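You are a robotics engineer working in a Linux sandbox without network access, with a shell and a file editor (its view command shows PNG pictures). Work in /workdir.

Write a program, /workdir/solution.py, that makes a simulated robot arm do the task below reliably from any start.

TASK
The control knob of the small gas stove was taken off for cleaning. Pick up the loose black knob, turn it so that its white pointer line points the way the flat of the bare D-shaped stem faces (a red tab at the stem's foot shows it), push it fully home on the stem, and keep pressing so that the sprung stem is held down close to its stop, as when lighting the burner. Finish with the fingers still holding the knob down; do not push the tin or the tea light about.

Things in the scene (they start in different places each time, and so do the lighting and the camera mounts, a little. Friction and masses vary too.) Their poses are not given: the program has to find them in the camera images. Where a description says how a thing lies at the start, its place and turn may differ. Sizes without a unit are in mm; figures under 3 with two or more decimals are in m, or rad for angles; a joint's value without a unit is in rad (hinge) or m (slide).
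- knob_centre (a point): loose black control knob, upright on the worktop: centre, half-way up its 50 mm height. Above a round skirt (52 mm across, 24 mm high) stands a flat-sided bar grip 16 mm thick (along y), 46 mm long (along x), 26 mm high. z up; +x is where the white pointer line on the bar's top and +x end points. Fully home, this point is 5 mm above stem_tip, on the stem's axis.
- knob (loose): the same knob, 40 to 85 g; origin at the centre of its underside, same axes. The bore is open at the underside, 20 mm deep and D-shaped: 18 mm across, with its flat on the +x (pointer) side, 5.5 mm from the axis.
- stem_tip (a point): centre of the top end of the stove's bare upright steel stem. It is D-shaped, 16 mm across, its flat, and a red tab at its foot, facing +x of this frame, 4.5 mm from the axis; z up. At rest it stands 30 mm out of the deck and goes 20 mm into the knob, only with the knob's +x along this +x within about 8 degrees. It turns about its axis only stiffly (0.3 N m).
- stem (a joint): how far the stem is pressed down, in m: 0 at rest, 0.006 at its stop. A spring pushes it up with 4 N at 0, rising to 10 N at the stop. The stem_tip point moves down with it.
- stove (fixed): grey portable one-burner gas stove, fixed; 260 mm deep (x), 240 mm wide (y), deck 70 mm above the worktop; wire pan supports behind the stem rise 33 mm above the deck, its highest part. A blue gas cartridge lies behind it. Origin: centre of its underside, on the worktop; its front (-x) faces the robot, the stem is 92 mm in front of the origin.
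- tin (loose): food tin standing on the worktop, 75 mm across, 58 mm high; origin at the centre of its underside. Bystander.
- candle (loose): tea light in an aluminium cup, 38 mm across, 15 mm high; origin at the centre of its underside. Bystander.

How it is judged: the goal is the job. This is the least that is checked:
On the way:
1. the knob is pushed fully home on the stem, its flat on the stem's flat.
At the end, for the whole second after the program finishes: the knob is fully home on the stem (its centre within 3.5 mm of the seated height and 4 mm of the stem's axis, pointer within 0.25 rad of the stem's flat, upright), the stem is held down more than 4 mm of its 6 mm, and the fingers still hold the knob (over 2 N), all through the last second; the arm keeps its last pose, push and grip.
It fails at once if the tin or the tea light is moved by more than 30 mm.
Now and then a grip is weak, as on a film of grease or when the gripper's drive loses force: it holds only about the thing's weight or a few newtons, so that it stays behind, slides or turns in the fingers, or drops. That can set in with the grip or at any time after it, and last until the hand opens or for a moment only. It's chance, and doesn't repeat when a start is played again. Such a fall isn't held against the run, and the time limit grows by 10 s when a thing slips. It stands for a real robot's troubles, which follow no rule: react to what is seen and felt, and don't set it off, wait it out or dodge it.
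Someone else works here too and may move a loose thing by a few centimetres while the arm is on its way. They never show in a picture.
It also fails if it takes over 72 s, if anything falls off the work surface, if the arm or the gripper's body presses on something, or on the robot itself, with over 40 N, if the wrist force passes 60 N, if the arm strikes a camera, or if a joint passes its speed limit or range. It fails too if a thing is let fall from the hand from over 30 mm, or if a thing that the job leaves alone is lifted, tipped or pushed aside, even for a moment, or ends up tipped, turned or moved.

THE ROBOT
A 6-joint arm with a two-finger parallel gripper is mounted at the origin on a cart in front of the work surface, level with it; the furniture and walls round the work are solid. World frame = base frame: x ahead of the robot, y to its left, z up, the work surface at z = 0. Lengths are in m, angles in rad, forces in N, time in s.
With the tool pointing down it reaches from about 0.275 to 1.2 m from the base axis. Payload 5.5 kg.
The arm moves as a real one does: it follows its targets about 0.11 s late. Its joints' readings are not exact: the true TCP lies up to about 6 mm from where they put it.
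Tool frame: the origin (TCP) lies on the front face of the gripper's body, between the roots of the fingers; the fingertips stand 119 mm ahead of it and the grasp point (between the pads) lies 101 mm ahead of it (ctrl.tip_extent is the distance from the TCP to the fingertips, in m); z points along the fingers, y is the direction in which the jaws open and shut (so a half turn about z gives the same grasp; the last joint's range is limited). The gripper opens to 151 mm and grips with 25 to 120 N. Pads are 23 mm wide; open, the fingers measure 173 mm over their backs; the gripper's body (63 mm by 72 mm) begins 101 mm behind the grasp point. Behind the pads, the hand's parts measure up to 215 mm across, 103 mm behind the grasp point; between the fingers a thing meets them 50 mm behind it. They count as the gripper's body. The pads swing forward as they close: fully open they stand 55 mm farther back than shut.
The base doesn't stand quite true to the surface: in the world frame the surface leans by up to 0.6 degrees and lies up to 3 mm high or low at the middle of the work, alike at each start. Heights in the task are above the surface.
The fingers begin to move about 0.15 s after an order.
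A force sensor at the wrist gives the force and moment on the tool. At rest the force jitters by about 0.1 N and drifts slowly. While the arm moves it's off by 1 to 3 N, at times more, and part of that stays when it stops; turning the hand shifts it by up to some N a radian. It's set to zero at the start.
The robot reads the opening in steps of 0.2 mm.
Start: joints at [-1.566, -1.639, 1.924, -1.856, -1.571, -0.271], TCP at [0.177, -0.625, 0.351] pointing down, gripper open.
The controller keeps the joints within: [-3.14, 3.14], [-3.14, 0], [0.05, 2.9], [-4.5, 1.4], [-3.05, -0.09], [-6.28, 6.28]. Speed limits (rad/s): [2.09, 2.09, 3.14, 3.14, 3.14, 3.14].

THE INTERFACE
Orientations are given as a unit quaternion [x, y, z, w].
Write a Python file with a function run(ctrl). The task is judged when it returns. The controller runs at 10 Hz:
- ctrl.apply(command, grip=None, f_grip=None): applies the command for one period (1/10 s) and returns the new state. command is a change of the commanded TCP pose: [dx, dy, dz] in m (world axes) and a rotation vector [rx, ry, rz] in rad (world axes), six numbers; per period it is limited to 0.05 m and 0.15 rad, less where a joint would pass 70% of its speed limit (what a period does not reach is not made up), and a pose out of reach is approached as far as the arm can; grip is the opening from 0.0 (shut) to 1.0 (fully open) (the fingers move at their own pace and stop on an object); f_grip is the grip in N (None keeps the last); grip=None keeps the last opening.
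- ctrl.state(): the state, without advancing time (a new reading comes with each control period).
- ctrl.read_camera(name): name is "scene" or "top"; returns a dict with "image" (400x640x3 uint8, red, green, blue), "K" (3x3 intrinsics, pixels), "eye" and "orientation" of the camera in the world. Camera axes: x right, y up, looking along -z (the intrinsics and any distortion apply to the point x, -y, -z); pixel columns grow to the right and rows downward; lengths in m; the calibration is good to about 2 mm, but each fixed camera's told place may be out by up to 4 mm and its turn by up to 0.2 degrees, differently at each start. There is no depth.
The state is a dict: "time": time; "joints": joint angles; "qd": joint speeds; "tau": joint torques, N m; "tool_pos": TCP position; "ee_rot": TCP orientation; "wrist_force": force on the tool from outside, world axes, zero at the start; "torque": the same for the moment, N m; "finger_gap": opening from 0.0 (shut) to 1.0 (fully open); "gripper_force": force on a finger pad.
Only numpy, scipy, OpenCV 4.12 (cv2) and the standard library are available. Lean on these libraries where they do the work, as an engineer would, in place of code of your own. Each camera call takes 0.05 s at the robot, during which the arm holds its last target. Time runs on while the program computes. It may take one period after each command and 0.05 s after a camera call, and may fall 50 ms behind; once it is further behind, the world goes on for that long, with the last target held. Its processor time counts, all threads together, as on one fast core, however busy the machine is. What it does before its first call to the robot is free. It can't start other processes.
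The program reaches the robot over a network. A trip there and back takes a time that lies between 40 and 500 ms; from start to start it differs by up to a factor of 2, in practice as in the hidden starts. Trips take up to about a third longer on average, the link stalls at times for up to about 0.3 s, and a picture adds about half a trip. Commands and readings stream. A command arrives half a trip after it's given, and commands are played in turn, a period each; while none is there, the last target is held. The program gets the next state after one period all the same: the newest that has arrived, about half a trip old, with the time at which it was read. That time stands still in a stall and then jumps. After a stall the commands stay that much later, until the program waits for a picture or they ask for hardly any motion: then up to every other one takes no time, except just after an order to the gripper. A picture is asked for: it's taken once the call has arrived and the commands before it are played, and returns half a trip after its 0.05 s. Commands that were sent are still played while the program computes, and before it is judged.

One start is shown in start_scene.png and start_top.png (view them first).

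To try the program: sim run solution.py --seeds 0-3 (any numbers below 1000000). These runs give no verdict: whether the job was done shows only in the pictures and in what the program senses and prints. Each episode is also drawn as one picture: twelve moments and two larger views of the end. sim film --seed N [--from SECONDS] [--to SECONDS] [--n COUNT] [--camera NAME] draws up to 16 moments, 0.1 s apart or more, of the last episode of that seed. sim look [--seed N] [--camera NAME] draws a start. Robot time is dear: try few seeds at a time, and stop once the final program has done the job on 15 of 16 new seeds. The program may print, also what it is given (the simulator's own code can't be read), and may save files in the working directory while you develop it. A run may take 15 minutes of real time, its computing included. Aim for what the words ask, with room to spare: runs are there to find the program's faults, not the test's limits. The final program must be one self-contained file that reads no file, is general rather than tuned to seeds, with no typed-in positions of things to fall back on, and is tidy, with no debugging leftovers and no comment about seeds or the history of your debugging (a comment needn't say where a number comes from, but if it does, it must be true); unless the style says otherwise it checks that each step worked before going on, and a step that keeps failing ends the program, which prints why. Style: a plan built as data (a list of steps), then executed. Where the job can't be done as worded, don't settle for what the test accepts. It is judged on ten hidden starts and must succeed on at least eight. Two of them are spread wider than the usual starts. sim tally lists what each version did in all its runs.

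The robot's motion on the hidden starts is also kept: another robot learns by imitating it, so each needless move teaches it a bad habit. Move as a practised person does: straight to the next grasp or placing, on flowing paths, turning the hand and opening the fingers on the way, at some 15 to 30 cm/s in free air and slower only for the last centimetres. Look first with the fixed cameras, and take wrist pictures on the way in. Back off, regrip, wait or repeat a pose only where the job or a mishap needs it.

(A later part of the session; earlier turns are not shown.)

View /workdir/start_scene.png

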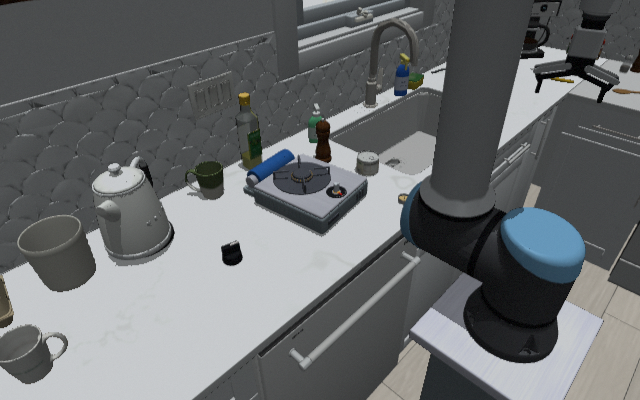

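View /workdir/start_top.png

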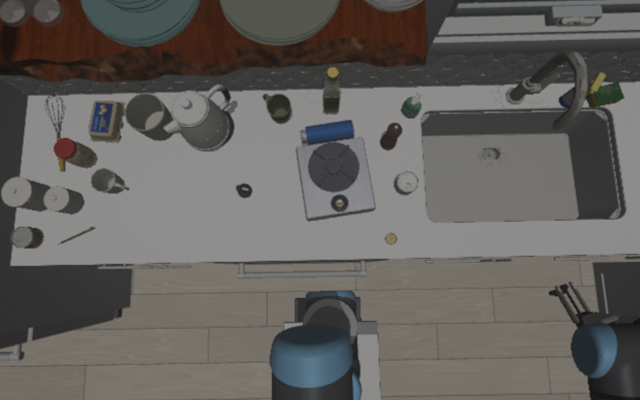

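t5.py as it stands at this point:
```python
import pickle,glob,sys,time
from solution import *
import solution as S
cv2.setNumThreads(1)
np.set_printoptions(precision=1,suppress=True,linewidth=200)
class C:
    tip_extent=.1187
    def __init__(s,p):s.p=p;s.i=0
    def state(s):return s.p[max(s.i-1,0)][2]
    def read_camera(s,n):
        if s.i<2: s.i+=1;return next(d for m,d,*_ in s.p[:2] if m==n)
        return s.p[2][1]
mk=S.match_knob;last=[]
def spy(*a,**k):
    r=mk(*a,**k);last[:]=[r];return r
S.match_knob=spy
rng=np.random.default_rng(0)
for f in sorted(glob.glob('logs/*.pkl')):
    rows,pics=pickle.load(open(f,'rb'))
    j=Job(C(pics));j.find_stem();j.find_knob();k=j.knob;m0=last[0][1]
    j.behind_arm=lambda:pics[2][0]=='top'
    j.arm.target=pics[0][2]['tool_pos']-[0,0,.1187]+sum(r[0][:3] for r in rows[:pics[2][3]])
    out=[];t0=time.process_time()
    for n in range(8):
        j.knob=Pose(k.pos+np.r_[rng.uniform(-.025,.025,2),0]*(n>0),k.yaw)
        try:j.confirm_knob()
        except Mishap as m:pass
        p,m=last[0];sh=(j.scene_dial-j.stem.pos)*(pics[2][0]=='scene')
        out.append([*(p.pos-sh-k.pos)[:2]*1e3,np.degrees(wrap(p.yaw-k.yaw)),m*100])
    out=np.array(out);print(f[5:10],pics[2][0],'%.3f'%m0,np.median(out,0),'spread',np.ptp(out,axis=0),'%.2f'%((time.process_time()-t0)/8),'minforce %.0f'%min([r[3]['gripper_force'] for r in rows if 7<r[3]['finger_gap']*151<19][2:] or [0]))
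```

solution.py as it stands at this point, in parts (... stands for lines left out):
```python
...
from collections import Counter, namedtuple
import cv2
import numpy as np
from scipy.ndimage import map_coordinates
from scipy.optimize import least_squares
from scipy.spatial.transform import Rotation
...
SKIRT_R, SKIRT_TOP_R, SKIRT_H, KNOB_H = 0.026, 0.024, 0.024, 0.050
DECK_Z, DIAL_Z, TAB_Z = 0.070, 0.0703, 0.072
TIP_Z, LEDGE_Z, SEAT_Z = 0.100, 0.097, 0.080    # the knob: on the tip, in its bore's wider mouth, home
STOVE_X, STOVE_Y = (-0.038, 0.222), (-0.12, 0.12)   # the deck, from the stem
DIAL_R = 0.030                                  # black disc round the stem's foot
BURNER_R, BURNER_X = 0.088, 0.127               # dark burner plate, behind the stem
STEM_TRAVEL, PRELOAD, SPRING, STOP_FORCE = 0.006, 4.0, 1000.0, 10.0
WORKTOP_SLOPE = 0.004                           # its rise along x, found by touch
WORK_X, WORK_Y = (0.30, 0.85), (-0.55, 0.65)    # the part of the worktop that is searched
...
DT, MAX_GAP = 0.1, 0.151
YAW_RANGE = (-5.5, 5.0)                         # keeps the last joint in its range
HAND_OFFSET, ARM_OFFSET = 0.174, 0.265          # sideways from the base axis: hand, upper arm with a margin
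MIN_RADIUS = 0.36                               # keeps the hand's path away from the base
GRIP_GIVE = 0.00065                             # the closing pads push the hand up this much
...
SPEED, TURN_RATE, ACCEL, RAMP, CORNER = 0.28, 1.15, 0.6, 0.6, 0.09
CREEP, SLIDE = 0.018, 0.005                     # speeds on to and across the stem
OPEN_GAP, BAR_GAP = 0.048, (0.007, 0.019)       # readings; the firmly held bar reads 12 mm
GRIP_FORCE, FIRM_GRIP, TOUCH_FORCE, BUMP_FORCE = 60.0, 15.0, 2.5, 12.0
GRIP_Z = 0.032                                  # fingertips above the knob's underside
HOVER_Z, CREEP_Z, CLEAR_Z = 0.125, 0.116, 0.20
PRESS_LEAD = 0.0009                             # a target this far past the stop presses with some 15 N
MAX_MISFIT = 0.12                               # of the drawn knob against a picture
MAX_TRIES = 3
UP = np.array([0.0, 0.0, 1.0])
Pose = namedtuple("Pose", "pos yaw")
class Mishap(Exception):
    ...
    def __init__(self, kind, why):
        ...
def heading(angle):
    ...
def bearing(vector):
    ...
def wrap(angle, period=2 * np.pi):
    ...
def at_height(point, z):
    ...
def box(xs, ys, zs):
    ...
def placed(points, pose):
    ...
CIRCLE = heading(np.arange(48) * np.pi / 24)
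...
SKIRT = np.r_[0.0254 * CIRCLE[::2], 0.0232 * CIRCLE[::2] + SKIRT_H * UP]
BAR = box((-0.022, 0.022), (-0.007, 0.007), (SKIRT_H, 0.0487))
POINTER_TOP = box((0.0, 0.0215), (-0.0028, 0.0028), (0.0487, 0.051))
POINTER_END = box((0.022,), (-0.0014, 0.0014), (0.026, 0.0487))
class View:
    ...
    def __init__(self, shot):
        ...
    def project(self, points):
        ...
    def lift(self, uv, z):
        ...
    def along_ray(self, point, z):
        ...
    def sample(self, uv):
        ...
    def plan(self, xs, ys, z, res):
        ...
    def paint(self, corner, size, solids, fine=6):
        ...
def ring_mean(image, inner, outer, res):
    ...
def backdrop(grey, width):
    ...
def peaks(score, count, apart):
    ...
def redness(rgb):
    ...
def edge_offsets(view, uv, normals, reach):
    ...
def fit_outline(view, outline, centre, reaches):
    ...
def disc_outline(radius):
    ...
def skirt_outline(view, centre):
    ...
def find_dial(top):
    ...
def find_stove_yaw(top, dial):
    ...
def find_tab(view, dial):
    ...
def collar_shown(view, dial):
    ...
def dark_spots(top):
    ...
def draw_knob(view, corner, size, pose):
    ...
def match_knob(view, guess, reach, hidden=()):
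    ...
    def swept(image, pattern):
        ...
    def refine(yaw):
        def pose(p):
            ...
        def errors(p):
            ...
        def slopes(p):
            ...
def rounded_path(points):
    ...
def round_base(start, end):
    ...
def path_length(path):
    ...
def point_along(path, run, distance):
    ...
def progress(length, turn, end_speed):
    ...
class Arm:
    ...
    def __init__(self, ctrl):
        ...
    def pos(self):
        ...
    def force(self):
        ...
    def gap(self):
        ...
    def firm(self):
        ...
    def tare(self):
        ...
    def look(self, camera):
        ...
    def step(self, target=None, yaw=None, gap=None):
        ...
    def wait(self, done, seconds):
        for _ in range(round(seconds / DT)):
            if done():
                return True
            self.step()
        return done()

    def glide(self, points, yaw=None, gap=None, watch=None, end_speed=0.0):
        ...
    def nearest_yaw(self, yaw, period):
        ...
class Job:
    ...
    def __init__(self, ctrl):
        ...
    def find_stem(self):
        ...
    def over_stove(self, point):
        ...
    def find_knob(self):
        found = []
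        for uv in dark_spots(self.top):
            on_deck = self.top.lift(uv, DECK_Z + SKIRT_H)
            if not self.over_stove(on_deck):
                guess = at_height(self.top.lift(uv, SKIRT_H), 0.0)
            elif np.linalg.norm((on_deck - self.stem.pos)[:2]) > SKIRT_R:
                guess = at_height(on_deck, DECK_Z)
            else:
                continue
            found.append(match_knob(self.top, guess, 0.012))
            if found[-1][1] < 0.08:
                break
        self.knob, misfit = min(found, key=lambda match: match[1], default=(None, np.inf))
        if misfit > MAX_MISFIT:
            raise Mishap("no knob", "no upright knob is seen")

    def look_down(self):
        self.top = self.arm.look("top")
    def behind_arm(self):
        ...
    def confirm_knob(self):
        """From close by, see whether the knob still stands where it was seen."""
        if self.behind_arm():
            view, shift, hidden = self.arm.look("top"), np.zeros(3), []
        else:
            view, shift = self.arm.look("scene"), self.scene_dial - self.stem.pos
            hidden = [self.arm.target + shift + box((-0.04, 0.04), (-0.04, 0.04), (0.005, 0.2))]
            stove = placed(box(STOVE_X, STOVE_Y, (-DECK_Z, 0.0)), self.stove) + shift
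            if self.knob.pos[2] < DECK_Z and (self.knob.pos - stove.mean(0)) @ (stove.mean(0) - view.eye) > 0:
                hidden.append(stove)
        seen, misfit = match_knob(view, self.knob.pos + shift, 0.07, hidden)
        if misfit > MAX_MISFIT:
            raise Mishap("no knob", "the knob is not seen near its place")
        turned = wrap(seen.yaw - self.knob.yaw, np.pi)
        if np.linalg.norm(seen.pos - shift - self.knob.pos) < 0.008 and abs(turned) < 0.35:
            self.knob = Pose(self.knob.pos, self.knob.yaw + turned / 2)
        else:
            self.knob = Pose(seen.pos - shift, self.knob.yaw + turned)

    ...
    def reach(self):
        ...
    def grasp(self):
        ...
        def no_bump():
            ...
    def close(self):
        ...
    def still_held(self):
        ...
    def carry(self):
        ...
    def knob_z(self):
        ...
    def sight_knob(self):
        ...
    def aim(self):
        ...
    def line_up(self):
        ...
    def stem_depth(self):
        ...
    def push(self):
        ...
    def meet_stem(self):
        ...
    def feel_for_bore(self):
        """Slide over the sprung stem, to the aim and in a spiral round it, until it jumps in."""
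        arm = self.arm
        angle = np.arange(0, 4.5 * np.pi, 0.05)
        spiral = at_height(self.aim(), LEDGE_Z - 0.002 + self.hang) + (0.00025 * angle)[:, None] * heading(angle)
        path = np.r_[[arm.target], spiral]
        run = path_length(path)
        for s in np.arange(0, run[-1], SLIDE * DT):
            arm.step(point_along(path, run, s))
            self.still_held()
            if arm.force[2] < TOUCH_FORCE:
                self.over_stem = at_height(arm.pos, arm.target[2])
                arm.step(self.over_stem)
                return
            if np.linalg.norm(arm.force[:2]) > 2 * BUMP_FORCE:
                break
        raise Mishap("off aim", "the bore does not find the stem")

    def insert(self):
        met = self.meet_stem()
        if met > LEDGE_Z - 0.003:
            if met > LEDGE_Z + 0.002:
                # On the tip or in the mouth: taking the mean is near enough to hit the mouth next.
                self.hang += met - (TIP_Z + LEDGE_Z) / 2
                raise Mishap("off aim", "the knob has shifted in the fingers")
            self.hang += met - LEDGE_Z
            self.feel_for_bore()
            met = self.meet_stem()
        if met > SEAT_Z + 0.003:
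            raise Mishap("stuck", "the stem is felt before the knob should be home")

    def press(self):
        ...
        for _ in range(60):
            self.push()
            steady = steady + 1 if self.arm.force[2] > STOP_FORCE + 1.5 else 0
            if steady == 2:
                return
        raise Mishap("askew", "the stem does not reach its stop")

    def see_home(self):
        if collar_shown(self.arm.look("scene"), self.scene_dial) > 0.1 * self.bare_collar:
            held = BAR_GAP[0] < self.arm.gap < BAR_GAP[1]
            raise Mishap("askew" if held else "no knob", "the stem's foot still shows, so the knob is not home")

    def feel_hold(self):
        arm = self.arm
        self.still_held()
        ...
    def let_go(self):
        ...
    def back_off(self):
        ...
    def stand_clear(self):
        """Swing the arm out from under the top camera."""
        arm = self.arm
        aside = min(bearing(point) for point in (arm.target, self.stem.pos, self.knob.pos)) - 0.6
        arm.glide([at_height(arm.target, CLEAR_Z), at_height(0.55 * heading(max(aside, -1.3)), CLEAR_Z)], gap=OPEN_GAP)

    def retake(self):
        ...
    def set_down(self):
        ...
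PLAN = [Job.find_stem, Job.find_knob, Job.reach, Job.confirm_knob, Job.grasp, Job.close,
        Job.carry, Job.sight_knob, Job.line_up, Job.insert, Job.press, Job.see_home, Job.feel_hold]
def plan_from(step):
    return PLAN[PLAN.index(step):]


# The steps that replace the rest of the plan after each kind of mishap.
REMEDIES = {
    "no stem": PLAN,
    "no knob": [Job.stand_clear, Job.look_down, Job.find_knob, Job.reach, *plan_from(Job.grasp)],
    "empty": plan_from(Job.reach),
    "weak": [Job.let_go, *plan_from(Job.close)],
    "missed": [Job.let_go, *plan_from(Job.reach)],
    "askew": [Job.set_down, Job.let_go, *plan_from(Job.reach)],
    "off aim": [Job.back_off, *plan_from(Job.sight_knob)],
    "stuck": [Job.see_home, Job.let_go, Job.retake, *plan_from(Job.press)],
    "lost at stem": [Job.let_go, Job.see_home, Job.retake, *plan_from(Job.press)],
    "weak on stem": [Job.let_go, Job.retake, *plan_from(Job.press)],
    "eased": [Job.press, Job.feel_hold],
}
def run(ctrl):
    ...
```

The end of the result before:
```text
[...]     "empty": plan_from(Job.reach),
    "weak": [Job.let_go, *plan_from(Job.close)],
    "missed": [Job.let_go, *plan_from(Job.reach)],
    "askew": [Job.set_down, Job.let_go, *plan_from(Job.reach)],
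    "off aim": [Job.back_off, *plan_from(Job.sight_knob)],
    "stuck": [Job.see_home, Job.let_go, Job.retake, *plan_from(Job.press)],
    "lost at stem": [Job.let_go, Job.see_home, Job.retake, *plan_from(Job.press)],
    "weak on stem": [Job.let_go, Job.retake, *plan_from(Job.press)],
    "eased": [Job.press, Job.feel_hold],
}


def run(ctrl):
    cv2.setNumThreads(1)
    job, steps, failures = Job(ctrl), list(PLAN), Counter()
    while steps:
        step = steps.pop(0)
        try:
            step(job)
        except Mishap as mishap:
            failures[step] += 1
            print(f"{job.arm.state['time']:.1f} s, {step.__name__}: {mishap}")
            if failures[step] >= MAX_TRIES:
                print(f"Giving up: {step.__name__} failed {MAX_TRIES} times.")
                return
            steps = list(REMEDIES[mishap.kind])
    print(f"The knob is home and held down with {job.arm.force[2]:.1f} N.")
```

```bash
cd /workdir; python3 - <<'E'
s=open('solution.py').read()
def rep(a,b):
    global s
    assert s.count(a)==1,a
    s=s.replace(a,b)
rep('''        self.knob, misfit = min(found, key=lambda match: match[1], default=(None, np.inf))
        if misfit > MAX_MISFIT:
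            raise Mishap("no knob", "no upright knob is seen")
''','''        knob, misfit = min(found, key=lambda match: match[1], default=(None, np.inf))
        # Untouched, the knob is sure to be upright, so a poorer likeness will do.
        if misfit > MAX_MISFIT * (1.5 if self.hang is None else 1.0):
            raise Mishap("no knob", "no upright knob is seen")
        self.knob = knob
''')
rep('''        aside = min(bearing(point) for point in (arm.target, self.stem.pos, self.knob.pos)) - 0.6
        arm.glide([at_height(arm.target, CLEAR_Z), at_height(0.55 * heading(max(aside, -1.3)), CLEAR_Z)], gap=OPEN_GAP)
''','''        places = [arm.target] + [pose.pos for pose in (self.stem, self.knob) if pose]
        aside = 0.55 * heading(max(min(map(bearing, places)) - 0.6, -1.3))
        arm.glide([at_height(arm.target, CLEAR_Z), at_height(aside, CLEAR_Z)], gap=OPEN_GAP)
''')
rep('Mishap("no knob", "the knob is not seen near','Mishap("hidden", "the knob is not seen near')
rep('''    "no knob": [Job.stand_clear, Job.look_down, Job.find_knob, Job.reach''','''    "no knob": [Job.stand_clear, Job.look_down, *plan_from(Job.find_knob)],
    "hidden": [Job.stand_clear, Job.look_down, Job.find_knob, Job.reach''')
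rep('''        for _ in range(round(seconds / DT)):
            if done():
                return True
            self.step()
        return done()
''','''        for _ in range(round(seconds / DT)):
            if done():
                return
            self.step()
''')
rep('''    def insert(self):
''','''    def insert(self):
        """Lower the knob until it is home; the height at which the spring is felt tells."""
''')
rep('''    def see_home(self):
''','''    def see_home(self):
        """A knob that is home hides the collar at the stem's foot."""
''')
rep('''            if np.linalg.norm(arm.force[:2]) > 2 * BUMP''','''            if np.linalg.norm(arm.force[:2]) > 2 * BUMP''')
open('solution.py','w').write(s)
E
cat > t6.py <<'E'
import pickle,glob
from solution import *
import solution as S
np.set_printoptions(precision=2,suppress=True,linewidth=200)
class C:
    tip_extent=.1187
    def __init__(s,p):s.p=p;s.i=0
    def state(s):return s.p[0][2]
    def apply(s,*a,**k):return s.state()
    def read_camera(s,n):
        if s.i<2: s.i+=1;return next(d for m,d,*_ in s.p[:2] if m==n)
        return s.pic
fo=S.fit_outline;L=[]
def spy(*a):
    r=fo(*a);L[:]=[r[1]];return r
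S.fit_outline=spy
rng=np.random.default_rng(0)
for f in sorted(glob.glob('logs/*.pkl')):
    rows,pics=pickle.load(open(f,'rb'));c=C(pics);j=Job(c);j.find_stem()
    p=[p for p in pics if p[0]=='scene' and 7<p[2]['finger_gap']*151<19 and p[2]['tool_pos'][2]>.27]
    if not p:continue
    c.pic=p[0][1];out=[]
    for n in range(20):
        j.arm.target=p[0][2]['tool_pos']-[0,0,.1187]+np.r_[rng.uniform(-.015,.015,2),0]
        try:j.sight_knob();out.append([*j.sight[1][:2]*1e3,L[0]])
        except Mishap:out.append([0,0,L[0]])
    out=np.array(out);print(f[5:10],np.ptp(out[:,:2],axis=0),out[:,2].min().round(2),round(j.bare_collar),end=' | ')
E
OMP_NUM_THREADS=1 python3 t6.py; echo; python3 -m pyflakes solution.py 2>&1 | head -3; awk 'length>120' solution.py; sim run solution.py --seeds 200-207
```

```text
00702 [0.05 0.05] 0.93 24 | 00933 [0.01 0.04] 1.0 52 | 05846 [0.05 0.02] 0.86 50 | 15245 [0.04 0.04] 0.91 57 | 18399 [0.03 0.03] 0.93 46 | 18494 [0.06 0.01] 0.96 47 | 25319 [0.17 0.1 ] 0.88 46 | 28095 [0.01 0.02] 0.95 49 | 31964 [0.09 0.07] 0.84 45 | 34360 [0.01 0.01] 0.96 56 | 36403 [0.04 0.09] 0.95 60 | 52886 [0.03 0.02] 0.96 49 | 58611 [0.05 0.03] 0.98 45 | 58721 [0.01 0.03] 0.91 34 | 61014 [0.02 0.04] 0.93 27 | 69327 [0.05 0.01] 0.98 64 | 70993 [0.07 0.01] 0.91 48 | 82437 [0.03 0.05] 0.96 65 | 83020 [0.01 0.01] 0.91 61 | 85617 [0.07 0.01] 0.95 69 | 87161 [0.01 0.01] 1.0 47 | 89971 [0.06 0.05] 0.96 47 | 
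seed 200: ran (13.64 s, 0.07 s of it while the program computed)
  peaks (forces smoothed over 0.04 s; joint_speed as a share of its limit): {'wrist_N': 17.0, 'joint_speed': 0.38}
  printed:
    The knob is home and held down with 17.1 N.
seed 201: ran (13.16 s, 0.06 s of it while the program computed)
  peaks (forces smoothed over 0.04 s; joint_speed as a share of its limit): {'wrist_N': 19.03, 'joint_speed': 0.41}
  printed:
    The knob is home and held down with 19.0 N.
seed 202: ran (13.93 s, 0.07 s of it while the program computed)
  peaks (forces smoothed over 0.04 s; joint_speed as a share of its limit): {'wrist_N': 18.15, 'joint_speed': 0.23}
  printed:
    The knob is home and held down with 18.4 N.
seed 203: ran (16.55 s, 0.07 s of it while the program computed)
  peaks (forces smoothed over 0.04 s; joint_speed as a share of its limit): {'wrist_N': 15.33, 'joint_speed': 0.37}; upsets: ['knob was moved 23 mm at 5.2 s']
  printed:
    The knob is home and held down with 15.5 N.
seed 204: ran (14.55 s, 0.06 s of it while the program computed)
  peaks (forces smoothed over 0.04 s; joint_speed as a share of its limit): {'wrist_N': 16.75, 'joint_speed': 0.35}
  printed:
    The knob is home and held down with 17.0 N.
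seed 205: ran (13.02 s, 0.06 s of it while the program computed)
  peaks (forces smoothed over 0.04 s; joint_speed as a share of its limit): {'wrist_N': 19.22, 'joint_speed': 0.27}; upsets: ['knob was moved 21 mm at 2.5 s']
  printed:
    The knob is home and held down with 18.1 N.
seed 206: ran (11.92 s, 0.07 s of it while the program computed)
  peaks (forces smoothed over 0.04 s; joint_speed as a share of its limit): {'wrist_N': 16.64, 'joint_speed': 0.48}; upsets: ['knob was moved 22 mm at 2.1 s']
  printed:
    The knob is home and held down with 16.9 N.
seed 207: ran (12.96 s, 0.06 s of it while the program computed)
  peaks (forces smoothed over 0.04 s; joint_speed as a share of its limit): {'wrist_N': 16.52, 'joint_speed': 0.41}; upsets: ['knob was moved 16 mm at 2.0 s']
  printed:
    The knob is home and held down with 15.5 N.
seed 200 drawn, picture: /workdir/pics/film_53_200.png
seed 201 drawn, picture: /workdir/pics/film_53_201.png
seed 202 drawn, picture: /workdir/pics/film_53_202.png
seed 203 drawn, picture: /workdir/pics/film_53_203.png
seed 204 drawn, picture: /workdir/pics/film_53_204.png
seed 205 drawn, picture: /workdir/pics/film_53_205.png
seed 206 drawn, picture: /workdir/pics/film_53_206.png
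seed 207 drawn, picture: /workdir/pics/film_53_207.png
8 run
```

```bash
cd /workdir; sim run solution.py --seeds 208-215 | grep -v drawn; sim tally; python3 - <<'E'
import cv2,glob,numpy as np
o=[]
for s in range(200,216):
    im=cv2.imread(sorted(glob.glob('pics/film_*_%d.png'%s))[-1]);c=cv2.resize(im[800:960,820:980],None,fx=2.8,fy=2.8,interpolation=cv2.INTER_CUBIC);cv2.putText(c,str(s),(5,22),0,.8,(0,255,255),2);o.append(c)
cv2.imwrite('z.png',np.vstack([np.hstack(o[i:i+4]) for i in range(0,16,4)]))
E
```

View /workdir/z.png

View /workdir/pics/film_53_203.png

```text
seed 208: ran (16.47 s, 0.05 s of it while the program computed)
  peaks (forces smoothed over 0.04 s; joint_speed as a share of its limit): {'wrist_N': 14.34, 'joint_speed': 0.38}
  printed:
    The knob is home and held down with 14.3 N.
seed 209: ran (13.42 s, 0.07 s of it while the program computed)
  peaks (forces smoothed over 0.04 s; joint_speed as a share of its limit): {'wrist_N': 14.89, 'joint_speed': 0.28}
  printed:
    The knob is home and held down with 14.7 N.
seed 210: ran (15.94 s, 0.06 s of it while the program computed)
  peaks (forces smoothed over 0.04 s; joint_speed as a share of its limit): {'wrist_N': 16.93, 'joint_speed': 0.37}; upsets: ['knob was moved 23 mm at 4.9 s']
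  printed:
    The knob is home and held down with 17.0 N.
seed 211: ran (14.62 s, 0.06 s of it while the program computed)
  peaks (forces smoothed over 0.04 s; joint_speed as a share of its limit): {'wrist_N': 20.27, 'joint_speed': 0.41}; upsets: ['knob was moved 22 mm at 2.8 s']
  printed:
    The knob is home and held down with 15.9 N.
seed 212: ran (14.13 s, 0.06 s of it while the program computed)
  peaks (forces smoothed over 0.04 s; joint_speed as a share of its limit): {'wrist_N': 18.26, 'joint_speed': 0.23}
  printed:
    The knob is home and held down with 18.3 N.
seed 213: ran (14.42 s, 0.06 s of it while the program computed)
  peaks (forces smoothed over 0.04 s; joint_speed as a share of its limit): {'wrist_N': 16.47, 'joint_speed': 0.37}
  printed:
    The knob is home and held down with 14.8 N.
seed 214: ran (13.59 s, 0.07 s of it while the program computed)
  peaks (forces smoothed over 0.04 s; joint_speed as a share of its limit): {'wrist_N': 17.52, 'joint_speed': 0.25}; upsets: ['knob was moved 24 mm at 2.4 s']
  printed:
    The knob is home and held down with 16.3 N.
seed 215: ran (14.96 s, 0.07 s of it while the program computed)
  peaks (forces smoothed over 0.04 s; joint_speed as a share of its limit): {'wrist_N': 18.41, 'joint_speed': 0.38}; upsets: ['knob was moved 25 mm at 4.0 s']
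  printed:
    The knob is home and held down with 17.9 N.
8 run
versions 1-6: 30 runs
version 7, dev.py: 4 runs, on seeds 109,118,140,176; peak wrist force 18 N, highest fall 0 mm, largest shift of a thing to be left alone 0 mm
version 8, dev2.py: 2 runs, on seeds 2,9; peak wrist force 15 N, highest fall 0 mm, largest shift of a thing to be left alone 0 mm
version 9, dev13.py: 1 runs, on seeds 13; peak wrist force 16 N, highest fall 0 mm, largest shift of a thing to be left alone 0 mm
version 10, dev14.py: 1 runs, on seeds 14; peak wrist force 52 N, highest fall 32 mm, largest shift of a thing to be left alone 0 mm
version 11, dev15.py: 1 runs, on seeds 15; peak wrist force 16 N, highest fall 69 mm, largest shift of a thing to be left alone 0 mm
version 12, dev16.py: 1 runs, on seeds 16; peak wrist force 16 N, highest fall 10 mm, largest shift of a thing to be left alone 0 mm
version 13, dev14.py: 1 runs, on seeds 14; peak wrist force 20 N, highest fall 0 mm, largest shift of a thing to be left alone 0 mm
version 14, dev101.py: 1 runs, on seeds 101; peak wrist force 23 N, highest fall 1 mm, largest shift of a thing to be left alone 0 mm
version 15, dev17.py: 1 runs, on seeds 17; peak wrist force 21 N, highest fall 0 mm, largest shift of a thing to be left alone 0 mm
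version 16, dev.py: 1 runs, on seeds 3; peak wrist force 14 N, highest fall 97 mm, largest shift of a thing to be left alone 0 mm
version 17, dev.py: 1 runs, on seeds 126; peak wrist force 18 N, highest fall 0 mm, largest shift of a thing to be left alone 0 mm
version 18, solution.py as it stands: 16 runs, on seeds 200-215; peak wrist force 20 N, highest fall 0 mm, largest shift of a thing to be left alone 0 mm
```

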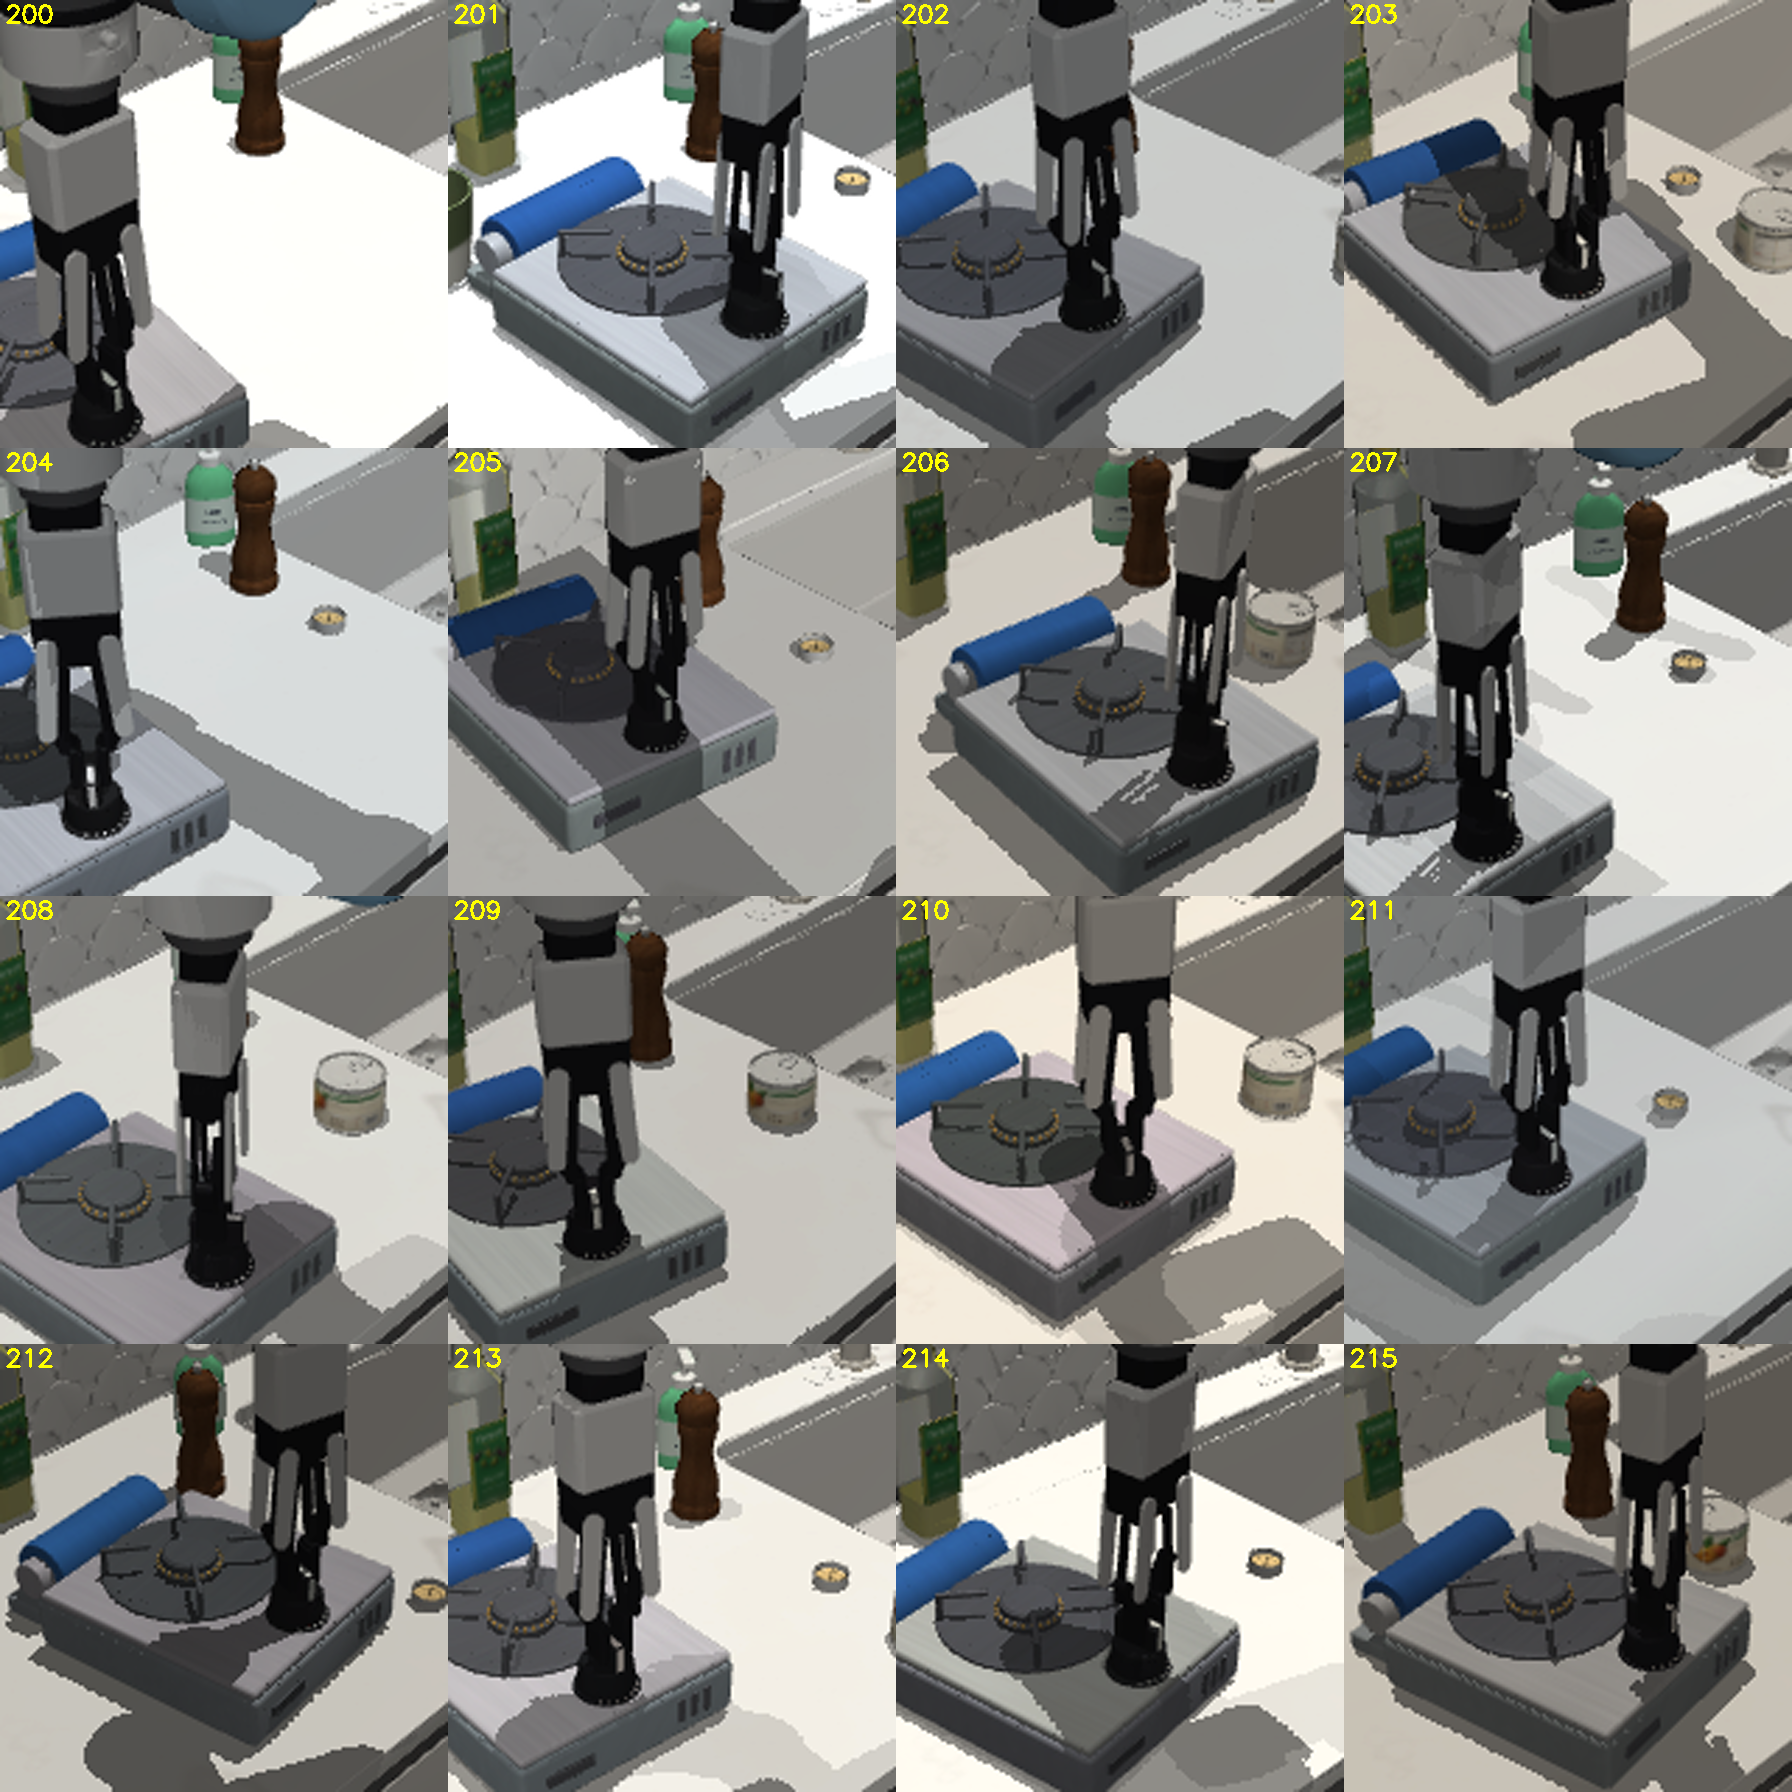

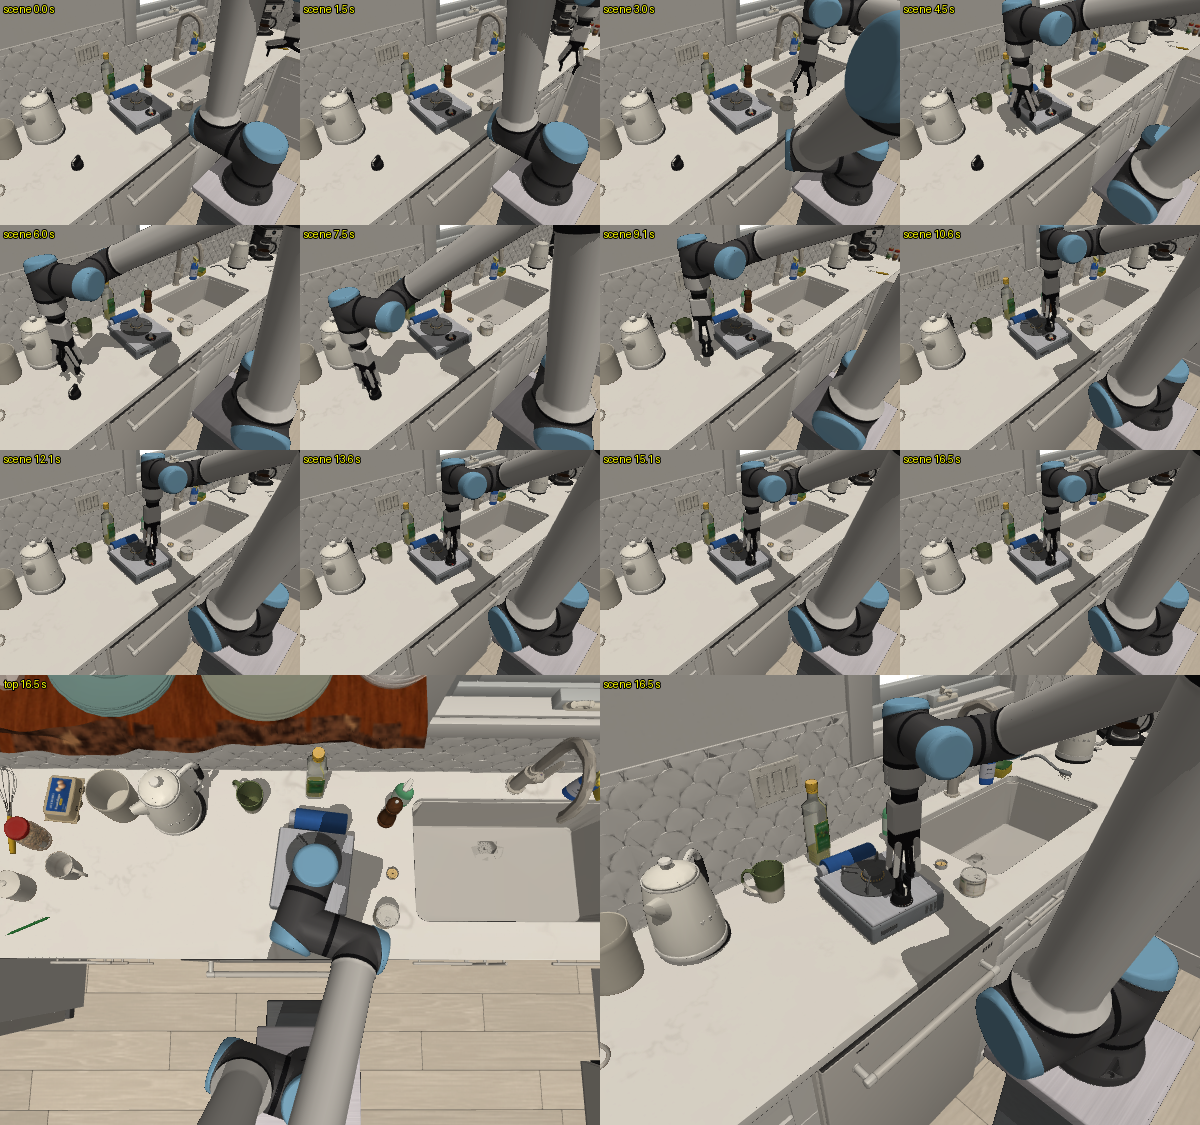

